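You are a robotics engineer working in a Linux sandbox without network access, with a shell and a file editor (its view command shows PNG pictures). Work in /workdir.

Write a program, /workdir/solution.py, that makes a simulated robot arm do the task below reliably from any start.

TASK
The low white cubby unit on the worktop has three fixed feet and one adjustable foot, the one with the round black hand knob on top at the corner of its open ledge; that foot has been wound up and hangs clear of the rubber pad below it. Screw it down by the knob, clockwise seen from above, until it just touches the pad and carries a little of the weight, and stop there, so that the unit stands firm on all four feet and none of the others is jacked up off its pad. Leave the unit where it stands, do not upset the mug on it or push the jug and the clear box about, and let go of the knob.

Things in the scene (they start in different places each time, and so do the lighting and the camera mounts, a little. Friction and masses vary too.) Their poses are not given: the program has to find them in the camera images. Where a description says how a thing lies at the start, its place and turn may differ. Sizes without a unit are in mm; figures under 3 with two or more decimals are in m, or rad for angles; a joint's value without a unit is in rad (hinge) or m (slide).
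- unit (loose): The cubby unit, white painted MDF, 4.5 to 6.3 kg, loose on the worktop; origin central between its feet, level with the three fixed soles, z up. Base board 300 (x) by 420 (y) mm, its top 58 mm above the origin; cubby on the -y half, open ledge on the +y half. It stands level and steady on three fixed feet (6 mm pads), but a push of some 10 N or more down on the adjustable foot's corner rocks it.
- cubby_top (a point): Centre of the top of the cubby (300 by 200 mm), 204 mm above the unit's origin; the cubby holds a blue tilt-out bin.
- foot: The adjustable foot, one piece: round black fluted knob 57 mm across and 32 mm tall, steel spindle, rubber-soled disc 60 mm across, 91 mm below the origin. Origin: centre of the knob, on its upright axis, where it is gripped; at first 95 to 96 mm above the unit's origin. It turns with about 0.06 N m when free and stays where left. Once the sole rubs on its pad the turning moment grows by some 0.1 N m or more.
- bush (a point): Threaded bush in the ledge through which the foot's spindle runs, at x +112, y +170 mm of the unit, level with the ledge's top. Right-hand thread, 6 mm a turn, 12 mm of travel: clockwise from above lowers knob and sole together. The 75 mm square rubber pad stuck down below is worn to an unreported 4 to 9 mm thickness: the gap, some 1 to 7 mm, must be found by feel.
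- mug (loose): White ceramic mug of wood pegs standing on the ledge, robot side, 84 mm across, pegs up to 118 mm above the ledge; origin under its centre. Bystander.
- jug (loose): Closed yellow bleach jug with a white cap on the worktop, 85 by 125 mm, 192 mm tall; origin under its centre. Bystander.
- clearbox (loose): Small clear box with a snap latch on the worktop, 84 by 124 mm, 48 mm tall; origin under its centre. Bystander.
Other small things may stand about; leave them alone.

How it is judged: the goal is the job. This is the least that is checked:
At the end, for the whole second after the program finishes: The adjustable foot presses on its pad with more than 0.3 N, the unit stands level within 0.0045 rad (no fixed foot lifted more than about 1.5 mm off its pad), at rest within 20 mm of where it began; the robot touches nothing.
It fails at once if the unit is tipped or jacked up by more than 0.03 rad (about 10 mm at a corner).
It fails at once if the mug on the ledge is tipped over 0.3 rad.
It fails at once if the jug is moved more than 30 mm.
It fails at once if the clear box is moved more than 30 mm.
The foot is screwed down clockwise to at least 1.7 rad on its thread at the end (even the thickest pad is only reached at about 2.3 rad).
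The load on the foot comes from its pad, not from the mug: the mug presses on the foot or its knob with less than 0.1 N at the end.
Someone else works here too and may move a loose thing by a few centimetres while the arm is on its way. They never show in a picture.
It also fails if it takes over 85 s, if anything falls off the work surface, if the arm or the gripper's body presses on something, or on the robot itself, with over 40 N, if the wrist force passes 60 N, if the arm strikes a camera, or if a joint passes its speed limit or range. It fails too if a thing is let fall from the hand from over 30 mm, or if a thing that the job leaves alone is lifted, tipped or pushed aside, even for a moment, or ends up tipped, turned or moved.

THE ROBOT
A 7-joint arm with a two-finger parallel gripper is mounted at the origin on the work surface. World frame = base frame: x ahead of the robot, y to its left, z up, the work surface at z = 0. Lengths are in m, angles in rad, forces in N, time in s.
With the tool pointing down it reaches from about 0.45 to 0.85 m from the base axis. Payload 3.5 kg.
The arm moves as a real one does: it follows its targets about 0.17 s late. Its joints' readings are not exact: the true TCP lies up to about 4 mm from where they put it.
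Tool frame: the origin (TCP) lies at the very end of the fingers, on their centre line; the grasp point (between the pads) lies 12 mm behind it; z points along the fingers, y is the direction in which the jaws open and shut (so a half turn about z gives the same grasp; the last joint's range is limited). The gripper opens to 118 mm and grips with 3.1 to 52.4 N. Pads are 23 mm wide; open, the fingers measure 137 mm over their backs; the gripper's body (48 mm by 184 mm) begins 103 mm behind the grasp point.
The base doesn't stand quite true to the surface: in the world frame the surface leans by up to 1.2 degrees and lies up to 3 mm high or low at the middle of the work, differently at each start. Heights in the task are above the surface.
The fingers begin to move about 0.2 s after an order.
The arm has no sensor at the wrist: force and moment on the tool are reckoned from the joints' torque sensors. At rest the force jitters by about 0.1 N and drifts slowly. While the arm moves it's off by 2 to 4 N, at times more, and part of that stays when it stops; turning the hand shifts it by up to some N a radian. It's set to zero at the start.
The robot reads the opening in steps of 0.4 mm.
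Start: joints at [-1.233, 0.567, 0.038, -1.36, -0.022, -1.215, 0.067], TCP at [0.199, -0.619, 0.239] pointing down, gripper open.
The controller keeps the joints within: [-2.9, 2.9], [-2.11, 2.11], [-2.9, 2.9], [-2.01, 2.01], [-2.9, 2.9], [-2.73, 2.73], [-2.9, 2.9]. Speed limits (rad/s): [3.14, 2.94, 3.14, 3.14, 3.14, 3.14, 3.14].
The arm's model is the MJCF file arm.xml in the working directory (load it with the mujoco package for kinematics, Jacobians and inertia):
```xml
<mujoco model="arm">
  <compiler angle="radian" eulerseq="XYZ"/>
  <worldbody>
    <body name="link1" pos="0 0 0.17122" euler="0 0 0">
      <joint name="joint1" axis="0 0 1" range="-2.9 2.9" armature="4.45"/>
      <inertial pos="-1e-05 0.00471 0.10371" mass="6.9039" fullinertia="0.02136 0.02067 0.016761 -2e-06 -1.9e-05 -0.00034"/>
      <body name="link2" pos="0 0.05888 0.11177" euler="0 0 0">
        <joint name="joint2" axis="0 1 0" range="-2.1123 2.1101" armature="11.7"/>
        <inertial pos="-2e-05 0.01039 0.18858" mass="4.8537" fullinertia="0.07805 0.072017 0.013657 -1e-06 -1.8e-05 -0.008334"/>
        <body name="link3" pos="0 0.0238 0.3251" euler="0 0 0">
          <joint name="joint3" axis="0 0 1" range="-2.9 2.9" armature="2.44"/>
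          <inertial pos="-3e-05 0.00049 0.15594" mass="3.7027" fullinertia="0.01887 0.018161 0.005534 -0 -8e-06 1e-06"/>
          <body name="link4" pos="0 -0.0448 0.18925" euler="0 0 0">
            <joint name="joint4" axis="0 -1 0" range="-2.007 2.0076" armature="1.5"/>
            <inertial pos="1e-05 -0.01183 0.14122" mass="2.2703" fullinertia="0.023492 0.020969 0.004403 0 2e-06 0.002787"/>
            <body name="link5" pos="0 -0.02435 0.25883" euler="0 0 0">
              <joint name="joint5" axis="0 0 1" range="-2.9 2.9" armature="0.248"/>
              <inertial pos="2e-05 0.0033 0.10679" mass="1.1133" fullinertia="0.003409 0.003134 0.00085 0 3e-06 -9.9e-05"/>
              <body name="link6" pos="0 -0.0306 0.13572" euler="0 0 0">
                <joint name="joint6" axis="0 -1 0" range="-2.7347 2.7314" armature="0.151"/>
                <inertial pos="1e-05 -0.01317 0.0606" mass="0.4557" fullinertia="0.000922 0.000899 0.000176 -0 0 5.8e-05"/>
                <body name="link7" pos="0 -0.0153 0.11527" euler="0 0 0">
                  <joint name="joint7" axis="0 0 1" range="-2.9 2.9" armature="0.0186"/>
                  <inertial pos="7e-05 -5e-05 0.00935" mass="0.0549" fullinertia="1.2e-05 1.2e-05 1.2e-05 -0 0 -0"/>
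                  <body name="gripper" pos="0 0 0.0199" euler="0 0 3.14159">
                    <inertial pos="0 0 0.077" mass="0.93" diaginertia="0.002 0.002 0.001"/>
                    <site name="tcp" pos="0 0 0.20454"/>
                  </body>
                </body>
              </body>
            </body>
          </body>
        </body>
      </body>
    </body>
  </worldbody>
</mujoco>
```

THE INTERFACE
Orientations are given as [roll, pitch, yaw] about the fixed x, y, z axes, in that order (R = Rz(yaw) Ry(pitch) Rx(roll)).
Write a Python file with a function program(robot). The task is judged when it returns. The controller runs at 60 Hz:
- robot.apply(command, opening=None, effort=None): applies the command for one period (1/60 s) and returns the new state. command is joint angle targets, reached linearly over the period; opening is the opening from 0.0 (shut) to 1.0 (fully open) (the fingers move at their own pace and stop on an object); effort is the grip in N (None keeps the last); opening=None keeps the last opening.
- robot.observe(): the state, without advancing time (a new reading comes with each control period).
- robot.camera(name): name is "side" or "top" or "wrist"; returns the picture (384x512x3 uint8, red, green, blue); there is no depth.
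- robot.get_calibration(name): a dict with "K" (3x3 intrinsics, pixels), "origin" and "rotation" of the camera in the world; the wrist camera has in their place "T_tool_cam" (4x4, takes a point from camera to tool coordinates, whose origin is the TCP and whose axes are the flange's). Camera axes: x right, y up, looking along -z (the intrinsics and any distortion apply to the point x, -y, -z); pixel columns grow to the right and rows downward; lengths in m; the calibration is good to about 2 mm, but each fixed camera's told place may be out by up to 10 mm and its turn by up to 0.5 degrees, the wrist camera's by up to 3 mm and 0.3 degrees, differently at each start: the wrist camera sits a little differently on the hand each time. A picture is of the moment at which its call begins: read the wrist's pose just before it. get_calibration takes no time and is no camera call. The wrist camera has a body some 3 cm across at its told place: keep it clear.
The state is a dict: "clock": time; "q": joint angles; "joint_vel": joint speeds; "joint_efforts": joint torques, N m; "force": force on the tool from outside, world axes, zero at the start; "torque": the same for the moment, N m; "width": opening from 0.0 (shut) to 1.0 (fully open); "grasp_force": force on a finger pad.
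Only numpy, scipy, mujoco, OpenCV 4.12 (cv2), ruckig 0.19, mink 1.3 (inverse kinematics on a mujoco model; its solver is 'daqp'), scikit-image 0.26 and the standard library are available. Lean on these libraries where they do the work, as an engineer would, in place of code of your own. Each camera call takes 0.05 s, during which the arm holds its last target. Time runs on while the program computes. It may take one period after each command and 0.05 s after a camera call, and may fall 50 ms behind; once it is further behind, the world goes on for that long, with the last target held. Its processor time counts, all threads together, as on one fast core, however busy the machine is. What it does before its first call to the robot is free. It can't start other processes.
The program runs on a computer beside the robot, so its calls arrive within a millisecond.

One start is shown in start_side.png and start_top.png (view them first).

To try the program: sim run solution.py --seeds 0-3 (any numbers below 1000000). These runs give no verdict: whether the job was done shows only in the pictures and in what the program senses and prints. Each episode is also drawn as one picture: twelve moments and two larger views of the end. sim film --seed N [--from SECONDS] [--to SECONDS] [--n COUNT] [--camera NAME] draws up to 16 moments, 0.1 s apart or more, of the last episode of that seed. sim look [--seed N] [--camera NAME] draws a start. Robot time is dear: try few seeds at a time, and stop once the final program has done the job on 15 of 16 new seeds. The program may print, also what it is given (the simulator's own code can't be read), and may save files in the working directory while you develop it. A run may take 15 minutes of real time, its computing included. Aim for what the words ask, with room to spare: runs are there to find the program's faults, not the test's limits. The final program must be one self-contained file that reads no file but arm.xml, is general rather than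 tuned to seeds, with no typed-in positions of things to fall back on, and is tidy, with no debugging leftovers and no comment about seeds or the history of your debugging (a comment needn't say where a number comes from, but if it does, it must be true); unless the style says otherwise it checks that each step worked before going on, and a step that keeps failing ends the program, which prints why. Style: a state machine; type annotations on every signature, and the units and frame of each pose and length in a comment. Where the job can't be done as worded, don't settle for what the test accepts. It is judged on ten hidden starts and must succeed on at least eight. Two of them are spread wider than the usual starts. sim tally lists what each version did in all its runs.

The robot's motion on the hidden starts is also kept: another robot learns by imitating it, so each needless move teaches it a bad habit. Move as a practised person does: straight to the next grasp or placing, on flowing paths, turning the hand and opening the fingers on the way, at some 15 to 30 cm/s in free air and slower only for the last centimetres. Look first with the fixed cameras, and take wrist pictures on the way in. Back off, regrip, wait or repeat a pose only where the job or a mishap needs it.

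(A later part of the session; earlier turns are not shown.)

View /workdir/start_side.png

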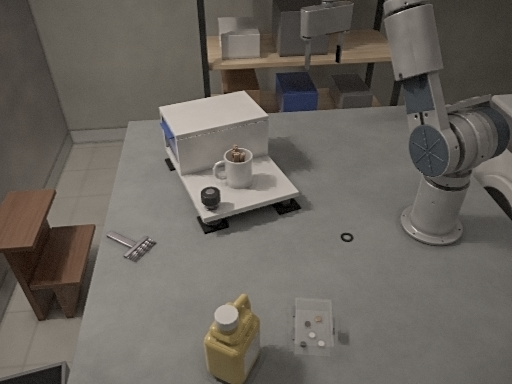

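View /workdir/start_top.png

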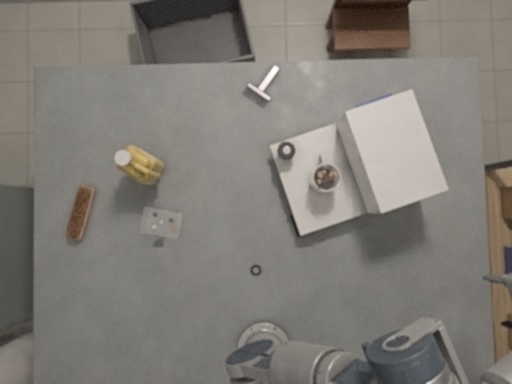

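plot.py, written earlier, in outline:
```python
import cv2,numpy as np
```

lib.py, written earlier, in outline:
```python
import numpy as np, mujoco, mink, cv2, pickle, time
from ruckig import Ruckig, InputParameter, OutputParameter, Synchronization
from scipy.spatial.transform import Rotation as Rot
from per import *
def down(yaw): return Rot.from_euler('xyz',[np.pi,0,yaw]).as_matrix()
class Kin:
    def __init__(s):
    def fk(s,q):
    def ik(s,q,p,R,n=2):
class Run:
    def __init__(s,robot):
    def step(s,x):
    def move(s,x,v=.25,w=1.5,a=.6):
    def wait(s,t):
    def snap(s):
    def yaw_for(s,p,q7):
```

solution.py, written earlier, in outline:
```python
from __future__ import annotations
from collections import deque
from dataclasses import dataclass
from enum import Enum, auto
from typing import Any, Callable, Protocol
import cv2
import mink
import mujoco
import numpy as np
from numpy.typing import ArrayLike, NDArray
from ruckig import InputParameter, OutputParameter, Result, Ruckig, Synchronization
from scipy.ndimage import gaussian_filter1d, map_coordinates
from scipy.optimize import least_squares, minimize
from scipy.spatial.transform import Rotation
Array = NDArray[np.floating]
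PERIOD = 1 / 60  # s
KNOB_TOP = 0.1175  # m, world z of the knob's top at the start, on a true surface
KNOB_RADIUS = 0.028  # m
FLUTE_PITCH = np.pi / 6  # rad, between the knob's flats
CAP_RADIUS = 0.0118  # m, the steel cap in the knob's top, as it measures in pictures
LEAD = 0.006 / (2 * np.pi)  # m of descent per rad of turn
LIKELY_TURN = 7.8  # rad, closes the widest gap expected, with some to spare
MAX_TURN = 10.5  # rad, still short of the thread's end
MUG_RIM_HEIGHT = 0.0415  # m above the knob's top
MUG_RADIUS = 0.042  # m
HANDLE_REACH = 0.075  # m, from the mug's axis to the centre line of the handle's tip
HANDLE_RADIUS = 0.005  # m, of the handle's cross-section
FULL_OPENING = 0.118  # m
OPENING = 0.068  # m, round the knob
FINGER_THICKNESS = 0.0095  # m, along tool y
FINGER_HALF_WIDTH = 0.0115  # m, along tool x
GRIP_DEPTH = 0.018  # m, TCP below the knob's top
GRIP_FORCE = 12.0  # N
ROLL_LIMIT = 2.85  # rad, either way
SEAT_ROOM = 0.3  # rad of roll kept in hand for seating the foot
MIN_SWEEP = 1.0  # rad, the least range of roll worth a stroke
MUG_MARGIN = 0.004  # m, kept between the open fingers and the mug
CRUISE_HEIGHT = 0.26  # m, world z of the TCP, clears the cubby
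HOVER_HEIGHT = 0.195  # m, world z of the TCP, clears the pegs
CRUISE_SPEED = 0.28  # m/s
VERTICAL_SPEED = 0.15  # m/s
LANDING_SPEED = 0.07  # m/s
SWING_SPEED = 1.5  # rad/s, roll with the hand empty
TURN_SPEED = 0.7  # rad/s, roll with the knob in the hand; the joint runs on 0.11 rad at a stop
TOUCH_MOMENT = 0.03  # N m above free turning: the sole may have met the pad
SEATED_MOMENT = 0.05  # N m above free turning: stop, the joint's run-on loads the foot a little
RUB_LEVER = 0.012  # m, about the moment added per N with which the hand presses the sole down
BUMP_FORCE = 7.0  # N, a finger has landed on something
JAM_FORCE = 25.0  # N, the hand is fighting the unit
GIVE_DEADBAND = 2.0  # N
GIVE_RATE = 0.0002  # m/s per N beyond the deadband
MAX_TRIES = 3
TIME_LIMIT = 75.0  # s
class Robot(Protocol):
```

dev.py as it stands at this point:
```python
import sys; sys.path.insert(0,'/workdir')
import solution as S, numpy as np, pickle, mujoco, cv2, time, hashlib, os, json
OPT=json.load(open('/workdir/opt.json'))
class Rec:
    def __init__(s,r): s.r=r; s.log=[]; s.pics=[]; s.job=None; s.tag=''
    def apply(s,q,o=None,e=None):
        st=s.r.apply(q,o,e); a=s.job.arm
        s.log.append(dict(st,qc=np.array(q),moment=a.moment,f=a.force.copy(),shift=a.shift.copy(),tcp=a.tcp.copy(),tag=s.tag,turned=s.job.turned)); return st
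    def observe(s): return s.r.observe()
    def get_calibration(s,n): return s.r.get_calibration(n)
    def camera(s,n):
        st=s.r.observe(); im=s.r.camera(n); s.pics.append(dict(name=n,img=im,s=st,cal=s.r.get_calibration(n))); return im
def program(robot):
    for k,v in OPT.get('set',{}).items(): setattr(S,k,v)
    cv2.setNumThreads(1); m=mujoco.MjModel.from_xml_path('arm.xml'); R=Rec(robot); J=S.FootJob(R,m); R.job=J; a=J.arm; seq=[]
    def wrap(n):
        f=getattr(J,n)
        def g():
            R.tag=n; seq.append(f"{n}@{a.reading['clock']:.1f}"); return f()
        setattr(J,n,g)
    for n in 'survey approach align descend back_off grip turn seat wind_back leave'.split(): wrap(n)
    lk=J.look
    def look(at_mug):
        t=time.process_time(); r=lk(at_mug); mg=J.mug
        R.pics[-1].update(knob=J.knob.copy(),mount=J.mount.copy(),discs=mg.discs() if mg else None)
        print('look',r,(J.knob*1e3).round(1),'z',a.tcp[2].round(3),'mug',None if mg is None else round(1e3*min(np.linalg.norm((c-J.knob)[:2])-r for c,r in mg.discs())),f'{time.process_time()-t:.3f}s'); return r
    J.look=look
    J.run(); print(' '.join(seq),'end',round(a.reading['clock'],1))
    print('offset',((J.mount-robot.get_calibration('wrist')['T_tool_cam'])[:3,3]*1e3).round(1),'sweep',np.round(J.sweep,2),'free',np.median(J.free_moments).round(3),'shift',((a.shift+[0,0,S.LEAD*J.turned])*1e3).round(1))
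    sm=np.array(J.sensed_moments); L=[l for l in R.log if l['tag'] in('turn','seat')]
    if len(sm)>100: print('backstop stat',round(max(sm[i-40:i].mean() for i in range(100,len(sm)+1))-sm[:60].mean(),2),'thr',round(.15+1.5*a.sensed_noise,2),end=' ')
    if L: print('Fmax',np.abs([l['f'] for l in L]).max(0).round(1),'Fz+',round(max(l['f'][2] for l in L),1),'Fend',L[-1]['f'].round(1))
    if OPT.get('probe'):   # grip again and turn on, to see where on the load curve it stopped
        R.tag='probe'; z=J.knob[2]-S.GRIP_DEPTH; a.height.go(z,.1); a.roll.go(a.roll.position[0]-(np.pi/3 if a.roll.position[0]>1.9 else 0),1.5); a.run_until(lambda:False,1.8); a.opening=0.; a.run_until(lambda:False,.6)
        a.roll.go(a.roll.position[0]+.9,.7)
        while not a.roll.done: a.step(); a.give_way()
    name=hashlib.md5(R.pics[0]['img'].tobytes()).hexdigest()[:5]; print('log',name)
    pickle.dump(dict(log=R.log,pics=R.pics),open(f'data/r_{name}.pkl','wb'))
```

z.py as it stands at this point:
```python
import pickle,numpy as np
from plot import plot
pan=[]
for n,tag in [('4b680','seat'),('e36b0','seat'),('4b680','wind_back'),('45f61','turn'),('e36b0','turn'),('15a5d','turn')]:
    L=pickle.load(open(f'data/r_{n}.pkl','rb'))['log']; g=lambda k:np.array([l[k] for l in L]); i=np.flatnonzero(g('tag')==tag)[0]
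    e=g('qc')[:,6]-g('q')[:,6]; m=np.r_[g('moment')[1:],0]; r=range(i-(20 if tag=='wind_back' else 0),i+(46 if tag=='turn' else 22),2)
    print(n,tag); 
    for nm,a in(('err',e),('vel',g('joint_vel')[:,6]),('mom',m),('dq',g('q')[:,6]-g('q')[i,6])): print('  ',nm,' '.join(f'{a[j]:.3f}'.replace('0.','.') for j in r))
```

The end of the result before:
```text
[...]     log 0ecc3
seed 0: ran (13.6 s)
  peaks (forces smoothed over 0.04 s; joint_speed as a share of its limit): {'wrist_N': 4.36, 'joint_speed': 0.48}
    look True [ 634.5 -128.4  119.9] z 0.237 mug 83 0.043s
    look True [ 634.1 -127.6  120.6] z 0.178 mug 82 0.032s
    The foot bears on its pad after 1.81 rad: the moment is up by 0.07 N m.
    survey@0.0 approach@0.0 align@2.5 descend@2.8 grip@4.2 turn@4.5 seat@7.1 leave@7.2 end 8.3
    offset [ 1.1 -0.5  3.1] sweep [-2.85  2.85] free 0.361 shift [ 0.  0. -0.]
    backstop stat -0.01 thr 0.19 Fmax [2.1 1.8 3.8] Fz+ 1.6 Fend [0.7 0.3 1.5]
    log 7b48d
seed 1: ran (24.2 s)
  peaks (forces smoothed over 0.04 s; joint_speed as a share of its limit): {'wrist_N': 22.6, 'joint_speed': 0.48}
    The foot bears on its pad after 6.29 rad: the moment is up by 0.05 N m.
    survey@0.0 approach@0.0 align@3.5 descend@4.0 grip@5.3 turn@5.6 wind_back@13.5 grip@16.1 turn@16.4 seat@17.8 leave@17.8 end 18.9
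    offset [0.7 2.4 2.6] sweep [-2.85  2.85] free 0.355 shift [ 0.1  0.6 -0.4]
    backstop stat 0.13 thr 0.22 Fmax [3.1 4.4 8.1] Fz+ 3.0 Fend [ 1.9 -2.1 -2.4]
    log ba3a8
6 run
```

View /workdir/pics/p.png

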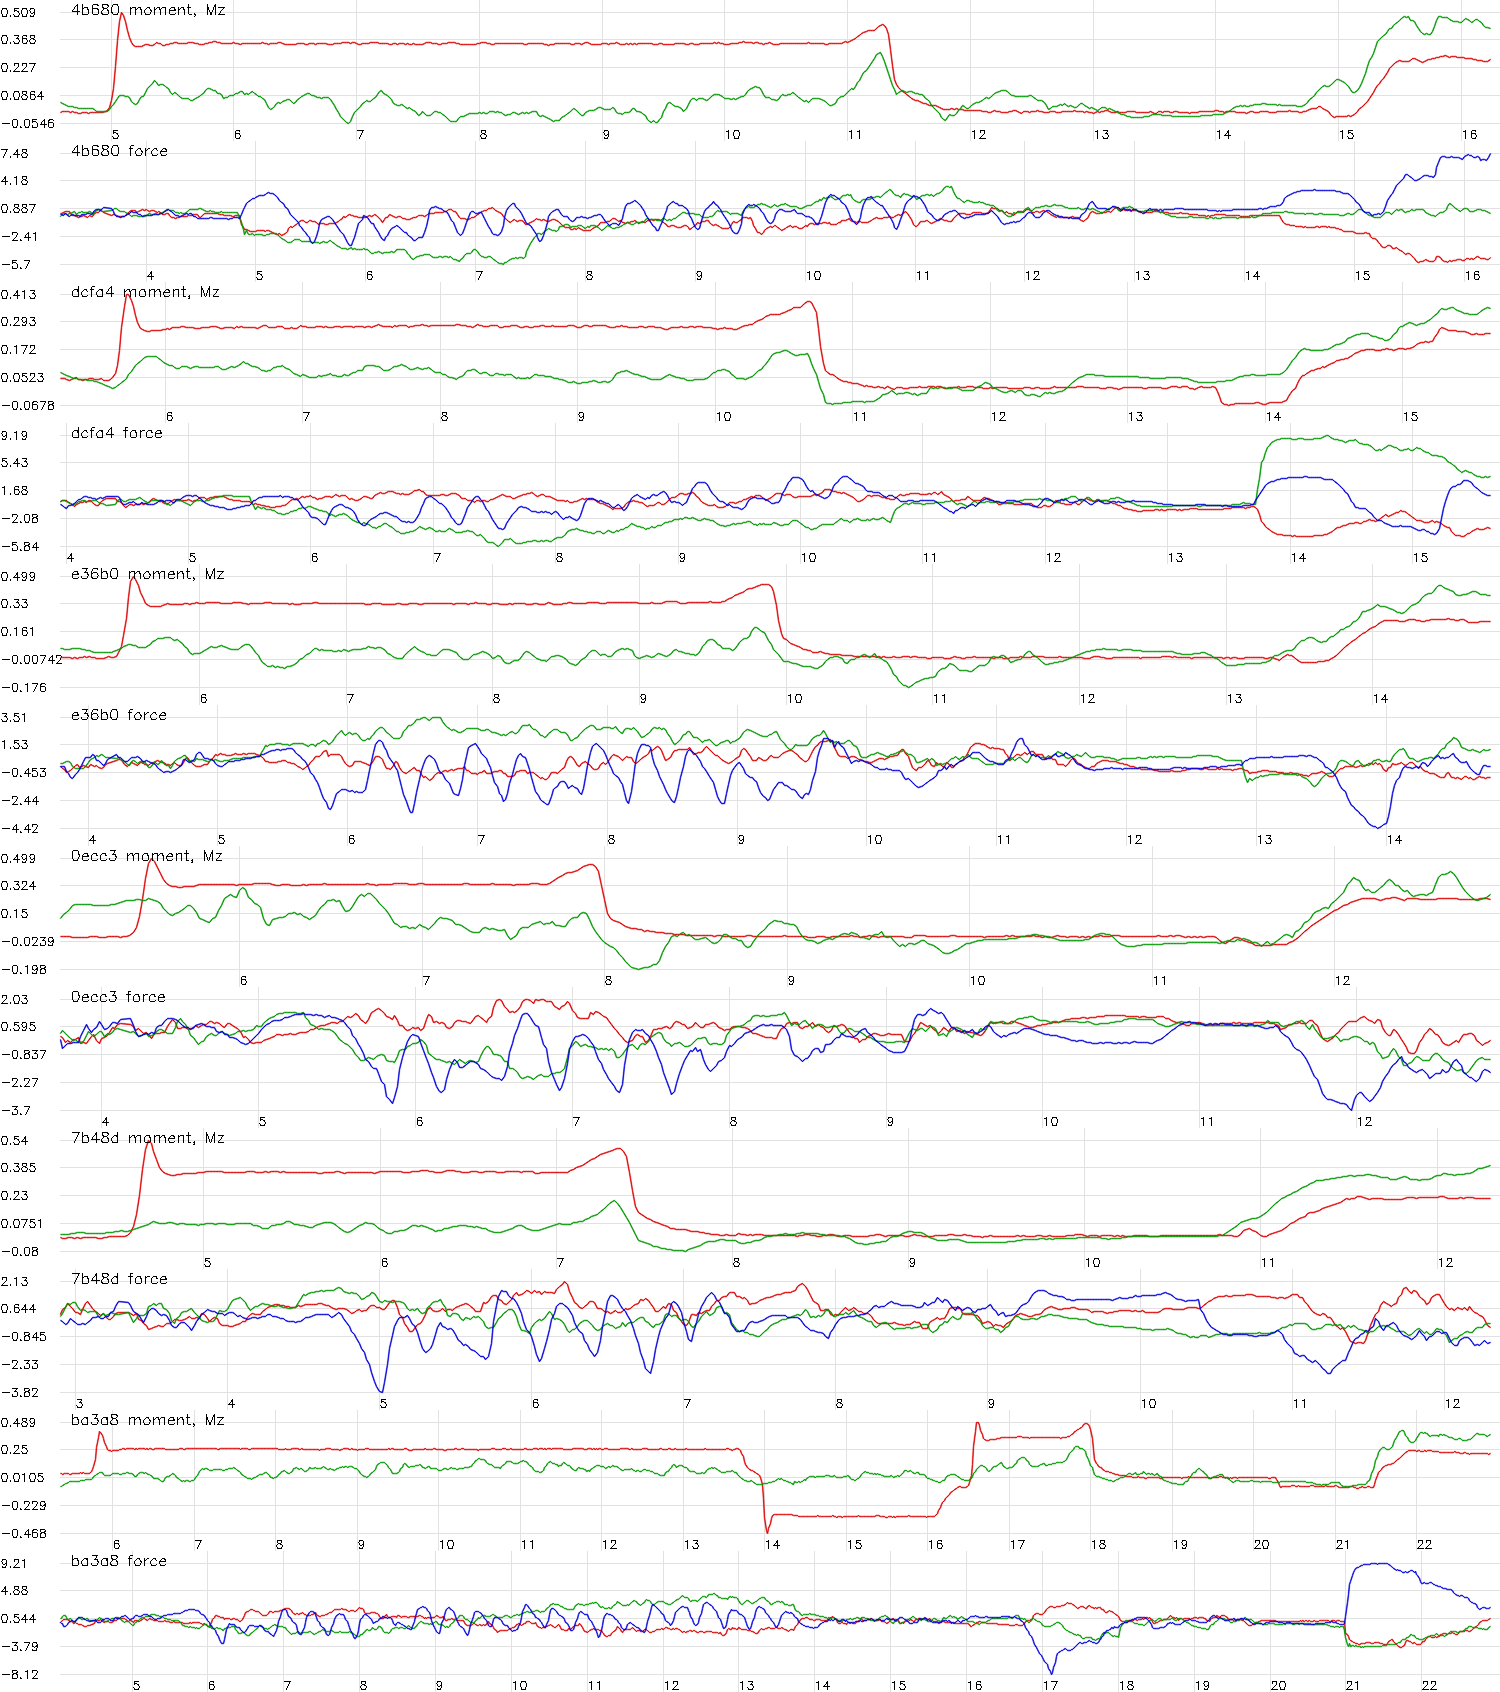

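```bash
cd /workdir; python - <<'E'
s=open('dev.py').read()
i=s.index("    if OPT.get('probe')"); j=s.index("    name=hashlib")
s=s[:i]+"""    if OPT.get('probe'):   # grip again, unscrew clear, screw down through the stop point
        R.tag='p0'; z=J.knob[2]-S.GRIP_DEPTH; a.height.go(z,.1); a.roll.go(np.clip(a.roll.position[0],-1.9,1.9),1.5); a.run_until(lambda:False,1.6); a.opening=0.; a.run_until(lambda:False,.4)
        r0=a.roll.position[0]; S.MAX_TURN=99
        for R.tag,d in(('p1',-.8),('p2',.7)):
            a.roll.go(r0+d,.7)
            while not a.roll.done: J.screw()
"""+s[j:]
open('dev.py','w').write(s)
E
cat > pp.py <<'E'
import sys,pickle,numpy as np
from plot import plot
from scipy.ndimage import uniform_filter1d as uf
pan=[]
for n in sys.argv[1:]:
    L=pickle.load(open(f'data/r_{n}.pkl','rb'))['log']; g=lambda k:np.array([l[k] for l in L]); tag=g('tag'); q=g('q')[:,6]; m=g('moment')
    r0=q[tag=='p0'][-1]; s=(tag=='p2')&(q>r0-.6)&(g('joint_vel')[:,6]>.5); x=q[s]-r0; y=m[s]-np.median(m[s][:15])
    e=q[tag=='leave'][-1]; u=np.isin(tag,['turn','seat','leave'])&(g('joint_vel')[:,6]>.1)&(g('grasp_force')>5); i=np.flatnonzero(u)[-70:]
    y1=np.interp(x,q[i]-e,m[i]-np.median(m[i][:25]),right=0)
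    pan.append((n+' x: rad*10 from stop; red second pass, green first, blue Fz/50',x*10,np.c_[y,y1,g('f')[s,2]/50]))
    print(n,'onset(0.02) at',round(x[np.flatnonzero(y<.02)[-1]],2),'rise at stop',round(np.interp(0,x,y),3),'max',y.max().round(2))
plot(pan,H=200)
E
sim run dev.py --seeds 85,69,5,0 | tee out.txt | grep -e seed -e bears | grep -v drawn;  python pp.py $(grep ' log ' out.txt | awk '{print $2}')
```

View /workdir/pics/p.png

```text
seed 85: ran (19.55 s, 0.05 s of it while the program computed)
    The foot bears on its pad after 4.29 rad: the moment is up by 0.07 N m.
seed 69: ran (18.03 s)
    The foot bears on its pad after 2.96 rad: the moment is up by 0.08 N m.
seed 5: ran (16.08 s)
    The foot bears on its pad after 1.62 rad: the moment is up by 0.06 N m.
seed 0: ran (15.53 s)
    The foot bears on its pad after 1.81 rad: the moment is up by 0.07 N m.
4b680 onset(0.02) at 0.18 rise at stop -0.004 max 0.19
e36b0 onset(0.02) at 0.13 rise at stop 0.002 max 0.26
0ecc3 onset(0.02) at 0.13 rise at stop -0.005 max 0.27
7b48d onset(0.02) at -0.01 rise at stop 0.035 max 0.26
```

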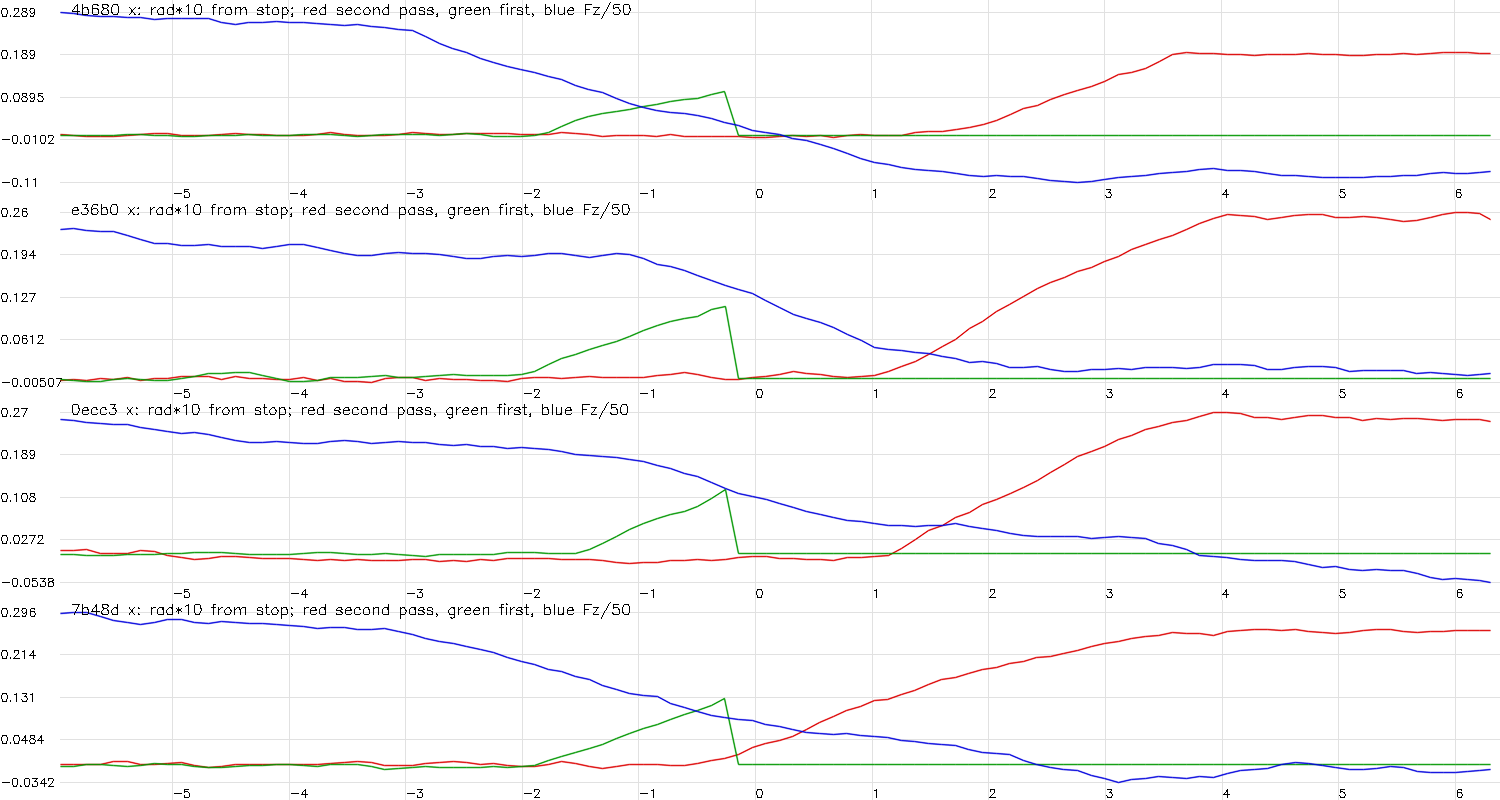

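```bash
cd /workdir; cat > e5.py <<'E'
import sys; sys.path.insert(0,'/workdir')
import solution as S, numpy as np, pickle, mujoco, cv2, hashlib
from dev import Rec
def program(robot):
    cv2.setNumThreads(1); m=mujoco.MjModel.from_xml_path('arm.xml'); R=Rec(robot); J=S.FootJob(R,m); R.job=J; a=J.arm
    def pic(t): R.camera('wrist'); R.pics[-1].update(tag=t,mount=J.mount.copy(),knob=J.knob.copy())
    def wait(t): a.run_until(lambda:False,t)
    g=J.grip
    def grip(): pic('pre'); return g()
    J.grip=grip
    def leave():
        a.roll.place(a.roll.position); a.opening=S.OPENING; wait(.12); pic('stop')
        for i in range(6): wait(.1 if i<3 else .7); pic('open')
        a.opening=0.; wait(.5); pic('regrip'); a.opening=S.OPENING; wait(.5); pic('open'); return S.State.DONE
    J.leave=leave; J.run()
    name=hashlib.md5(R.pics[0]['img'].tobytes()).hexdigest()[:5]; print('log',name)
    pickle.dump(dict(log=R.log,pics=R.pics),open(f'data/k_{name}.pkl','wb'))
E
sim run e5.py --seeds 5,69 | grep -v drawn
cat > z.py <<'E'
import pickle,numpy as np,cv2,solution as S
from lib import Kin
K=Kin(); rows=[]
for n in ['0ecc3','e36b0']:
    d=pickle.load(open(f'data/k_{n}.pkl','rb')); r=[]; ref=None
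    for p in [p for p in d['pics'] if 'tag' in p]:
        T=K.fk(p['s']['q']); v=S.View(p['img'],p['cal']['K'],T@p['mount']); k=p['knob']-[0,0,p['knob'][2]-.018-T[2,3]]
        S.KNOB_TOP=k[2]; k=S.locate_knob(v,k)
        ang=np.linspace(0,2*np.pi,360,endpoint=False); rad=np.arange(.024,.031,.0001); P=S.sample(v.grey,v.project(k+S.spokes(ang)[:,None]*rad[:,None]))
        e=rad[S.gaussian_filter1d(P,4,axis=1,order=1).argmax(1)]; far=np.cos(ang-np.arctan2(*(k-v.origin)[1::-1]))>.55; x=e[far]-np.polyval(np.polyfit(np.cos(ang[far]),e[far],1),np.cos(ang[far]))
        z=(x*np.exp(12j*ang[far])).mean(); print(n,p['tag'],round(p['s']['clock'],2),'q7',p['s']['q'][6].round(3),'w',round(p['s']['width']*118,1),'phase',round(np.angle(z)/12,3),'amp',round(abs(z)*1e3,2))
        r.append(cv2.convertScaleAbs(v.rectify(p['img'],k,.036,.0002),alpha=1.8))
    rows+= [np.hstack(r[:5]),np.hstack(r[5:10])]
cv2.imwrite('pics/z.png',np.vstack(rows)[...,::-1])
E
python z.py
```

View /workdir/pics/z.png

```text
seed 5: ran (12.8 s)
  peaks (forces smoothed over 0.04 s; joint_speed as a share of its limit): {'wrist_N': 5.14, 'joint_speed': 0.48}
  printed:
    The foot bears on its pad after 1.63 rad: the moment is up by 0.07 N m.
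    log 0ecc3
seed 69: ran (14.68 s)
  peaks (forces smoothed over 0.04 s; joint_speed as a share of its limit): {'wrist_N': 4.55, 'joint_speed': 0.48}
  printed:
    The foot bears on its pad after 2.93 rad: the moment is up by 0.06 N m.
    log e36b0
2 run
0ecc3 pre 4.98 q7 -2.85 w 68.1 phase -0.121 amp 0.01
0ecc3 stop 7.95 q7 -1.255 w 55.6 phase 0.011 amp 0.01
0ecc3 open 8.07 q7 -1.229 w 60.9 phase 0.037 amp 0.0
0ecc3 open 8.18 q7 -1.222 w 67.3 phase -0.041 amp 0.01
0ecc3 open 8.28 q7 -1.221 w 68.1 phase -0.06 amp 0.02
0ecc3 open 9.0 q7 -1.22 w 68.1 phase -0.006 amp 0.01
0ecc3 open 9.72 q7 -1.22 w 68.1 phase 0.038 amp 0.02
0ecc3 open 10.42 q7 -1.22 w 68.1 phase 0.04 amp 0.02
0ecc3 regrip 10.93 q7 -1.22 w 55.6 phase 0.004 amp 0.01
0ecc3 open 11.45 q7 -1.22 w 68.1 phase -0.123 amp 0.0
e36b0 pre 5.02 q7 -2.85 w 68.1 phase -0.251 amp 0.02
e36b0 stop 9.83 q7 0.04 w 55.6 phase -0.253 amp 0.05
Traceback (most recent call last):
  File "/workdir/z.py", line 9, in <module>
    ang=np.linspace(0,2*np.pi,360,endpoint=False); rad=np.arange(.024,.031,.0001); P=S.sample(v.grey,v.project(k+S.spokes(ang)[:,None]*rad[:,None]))
                                                                                                               ~^~~~~~~~~~~~~~~~~~~~~~~~~~~~~~~~~~
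TypeError: unsupported operand type(s) for +: 'NoneType' and 'float'
```

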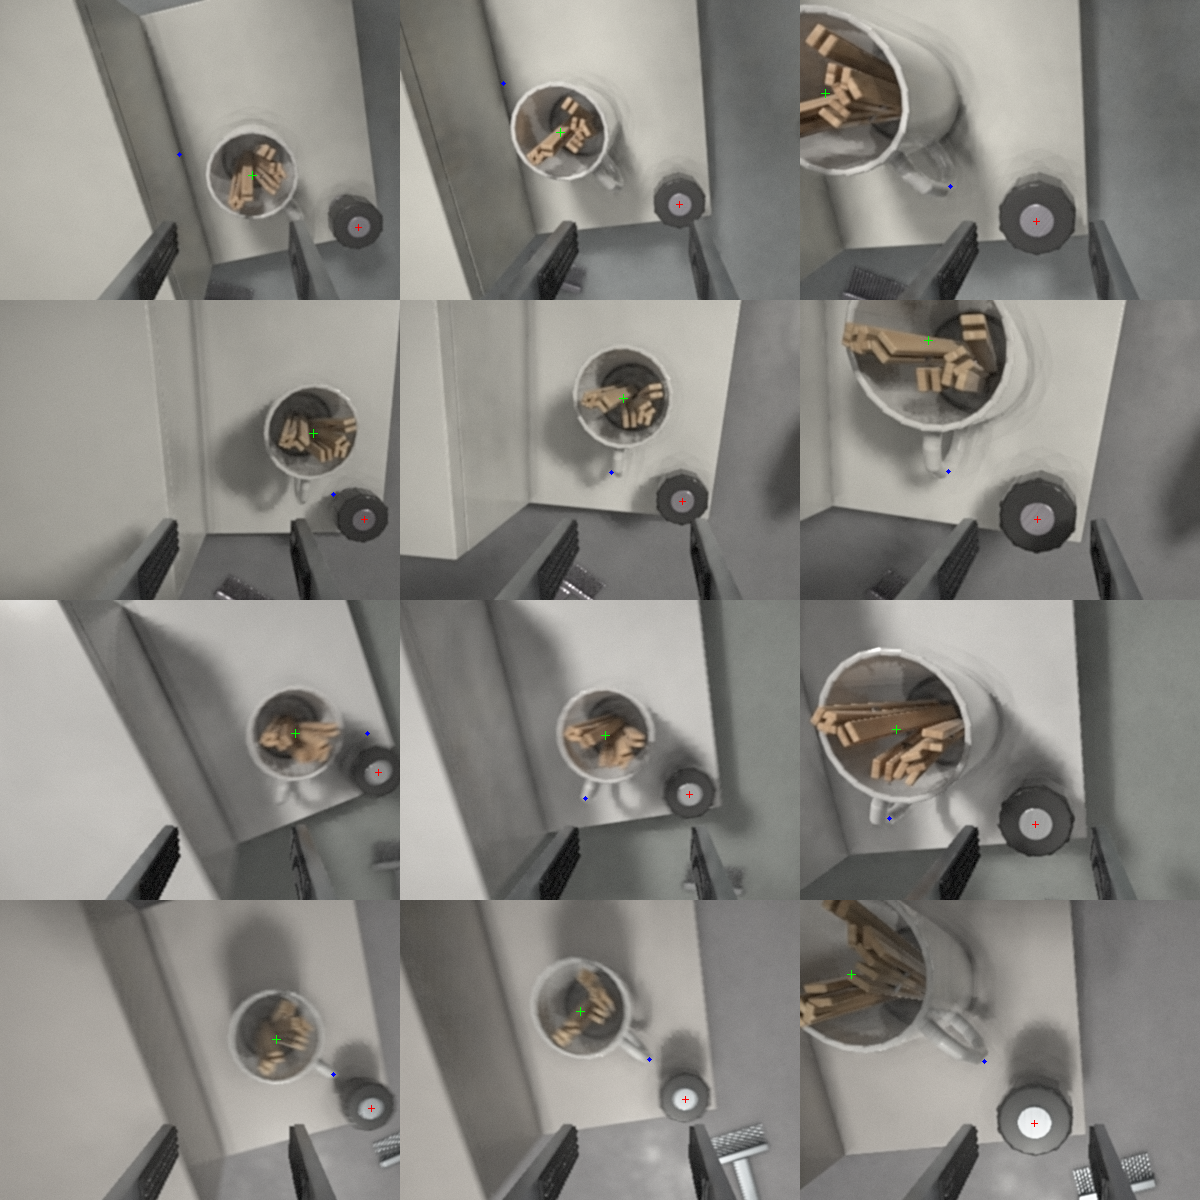

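```bash
cd /workdir; cat > z.py <<'E'
import pickle,numpy as np,cv2,solution as S
from lib import Kin
K=Kin(); rows=[]
for n in ['0ecc3','e36b0']:
    d=pickle.load(open(f'data/k_{n}.pkl','rb')); r=[]; ref=None
    for p in [p for p in d['pics'] if 'tag' in p]:
        T=K.fk(p['s']['q']); v=S.View(p['img'],p['cal']['K'],T@p['mount']); k=p['knob']-[0,0,p['knob'][2]-.018-T[2,3]]
        im=cv2.convertScaleAbs(v.rectify(p['img'],k,.036,.0002),alpha=2.5,beta=-40); cv2.putText(im,f"{p['tag']} {p['s']['clock']:.2f}",(0,20),0,.6,(255,0,0)); r.append(im)
        ang=np.linspace(0,2*np.pi,360,endpoint=False); rad=np.arange(.024,.031,.0001); P=S.sample(v.grey,v.project(k+S.spokes(ang)[:,None]*rad[:,None]))
        far=np.cos(ang-np.arctan2(*(k-v.origin)[1::-1]))>.45; x=P.mean(1)[far]; u=np.linspace(-1,1,far.sum()); a=np.unwrap(np.sort((ang[far]-np.arctan2(*(k-v.origin)[1::-1])+np.pi)%(2*np.pi)))
        o=np.argsort((ang[far]-np.arctan2(*(k-v.origin)[1::-1])+np.pi)%(2*np.pi)); x=x[o]; x=(x-S.gaussian_filter1d(x,10))*np.hanning(len(x))
        print(n,p['tag'],p['s']['q'][6].round(3),[(m,round(abs(z),2),round(np.angle(z)/m,3)) for m in (12,14) for z in [(x*np.exp(1j*m*ang[far][o])).mean()]].__repr__().replace('np.float64',''))
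    rows+= [np.hstack(r[:5]),np.hstack(r[5:10])]
cv2.imwrite('pics/z.png',np.vstack(rows)[...,::-1])
E
python z.py
```

View /workdir/pics/z.png

```text
0ecc3 pre -2.85 [(12, (0.19), (0.107)), (14, (0.06), (0.17))]
0ecc3 stop -1.255 [(12, (0.1), (0.152)), (14, (0.18), (0.099))]
0ecc3 open -1.229 [(12, (0.3), (0.221)), (14, (0.23), (0.007))]
0ecc3 open -1.222 [(12, (0.3), (0.23)), (14, (0.27), (0.014))]
0ecc3 open -1.221 [(12, (0.25), (0.209)), (14, (0.2), (0.014))]
0ecc3 open -1.22 [(12, (0.18), (0.124)), (14, (0.12), (0.078))]
0ecc3 open -1.22 [(12, (0.29), (0.151)), (14, (0.09), (-0.022))]
0ecc3 open -1.22 [(12, (0.28), (0.175)), (14, (0.18), (-0.021))]
0ecc3 regrip -1.22 [(12, (0.09), (0.078)), (14, (0.02), (0.132))]
0ecc3 open -1.22 [(12, (0.32), (0.148)), (14, (0.05), (-0.018))]
e36b0 pre -2.85 [(12, (0.34), (0.044)), (14, (0.14), (-0.223))]
e36b0 stop 0.04 [(12, (0.1), (-0.091)), (14, (0.14), (0.057))]
e36b0 open 0.066 [(12, (0.18), (-0.068)), (14, (0.2), (-0.027))]
e36b0 open 0.072 [(12, (0.21), (-0.112)), (14, (0.16), (-0.062))]
e36b0 open 0.074 [(12, (0.17), (-0.127)), (14, (0.09), (-0.072))]
e36b0 open 0.075 [(12, (0.18), (-0.137)), (14, (0.08), (-0.099))]
e36b0 open 0.075 [(12, (0.15), (-0.157)), (14, (0.07), (-0.135))]
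e36b0 open 0.075 [(12, (0.18), (-0.146)), (14, (0.09), (-0.11))]
e36b0 regrip 0.075 [(12, (0.1), (-0.162)), (14, (0.03), (-0.024))]
e36b0 open 0.075 [(12, (0.14), (-0.165)), (14, (0.04), (-0.139))]
```

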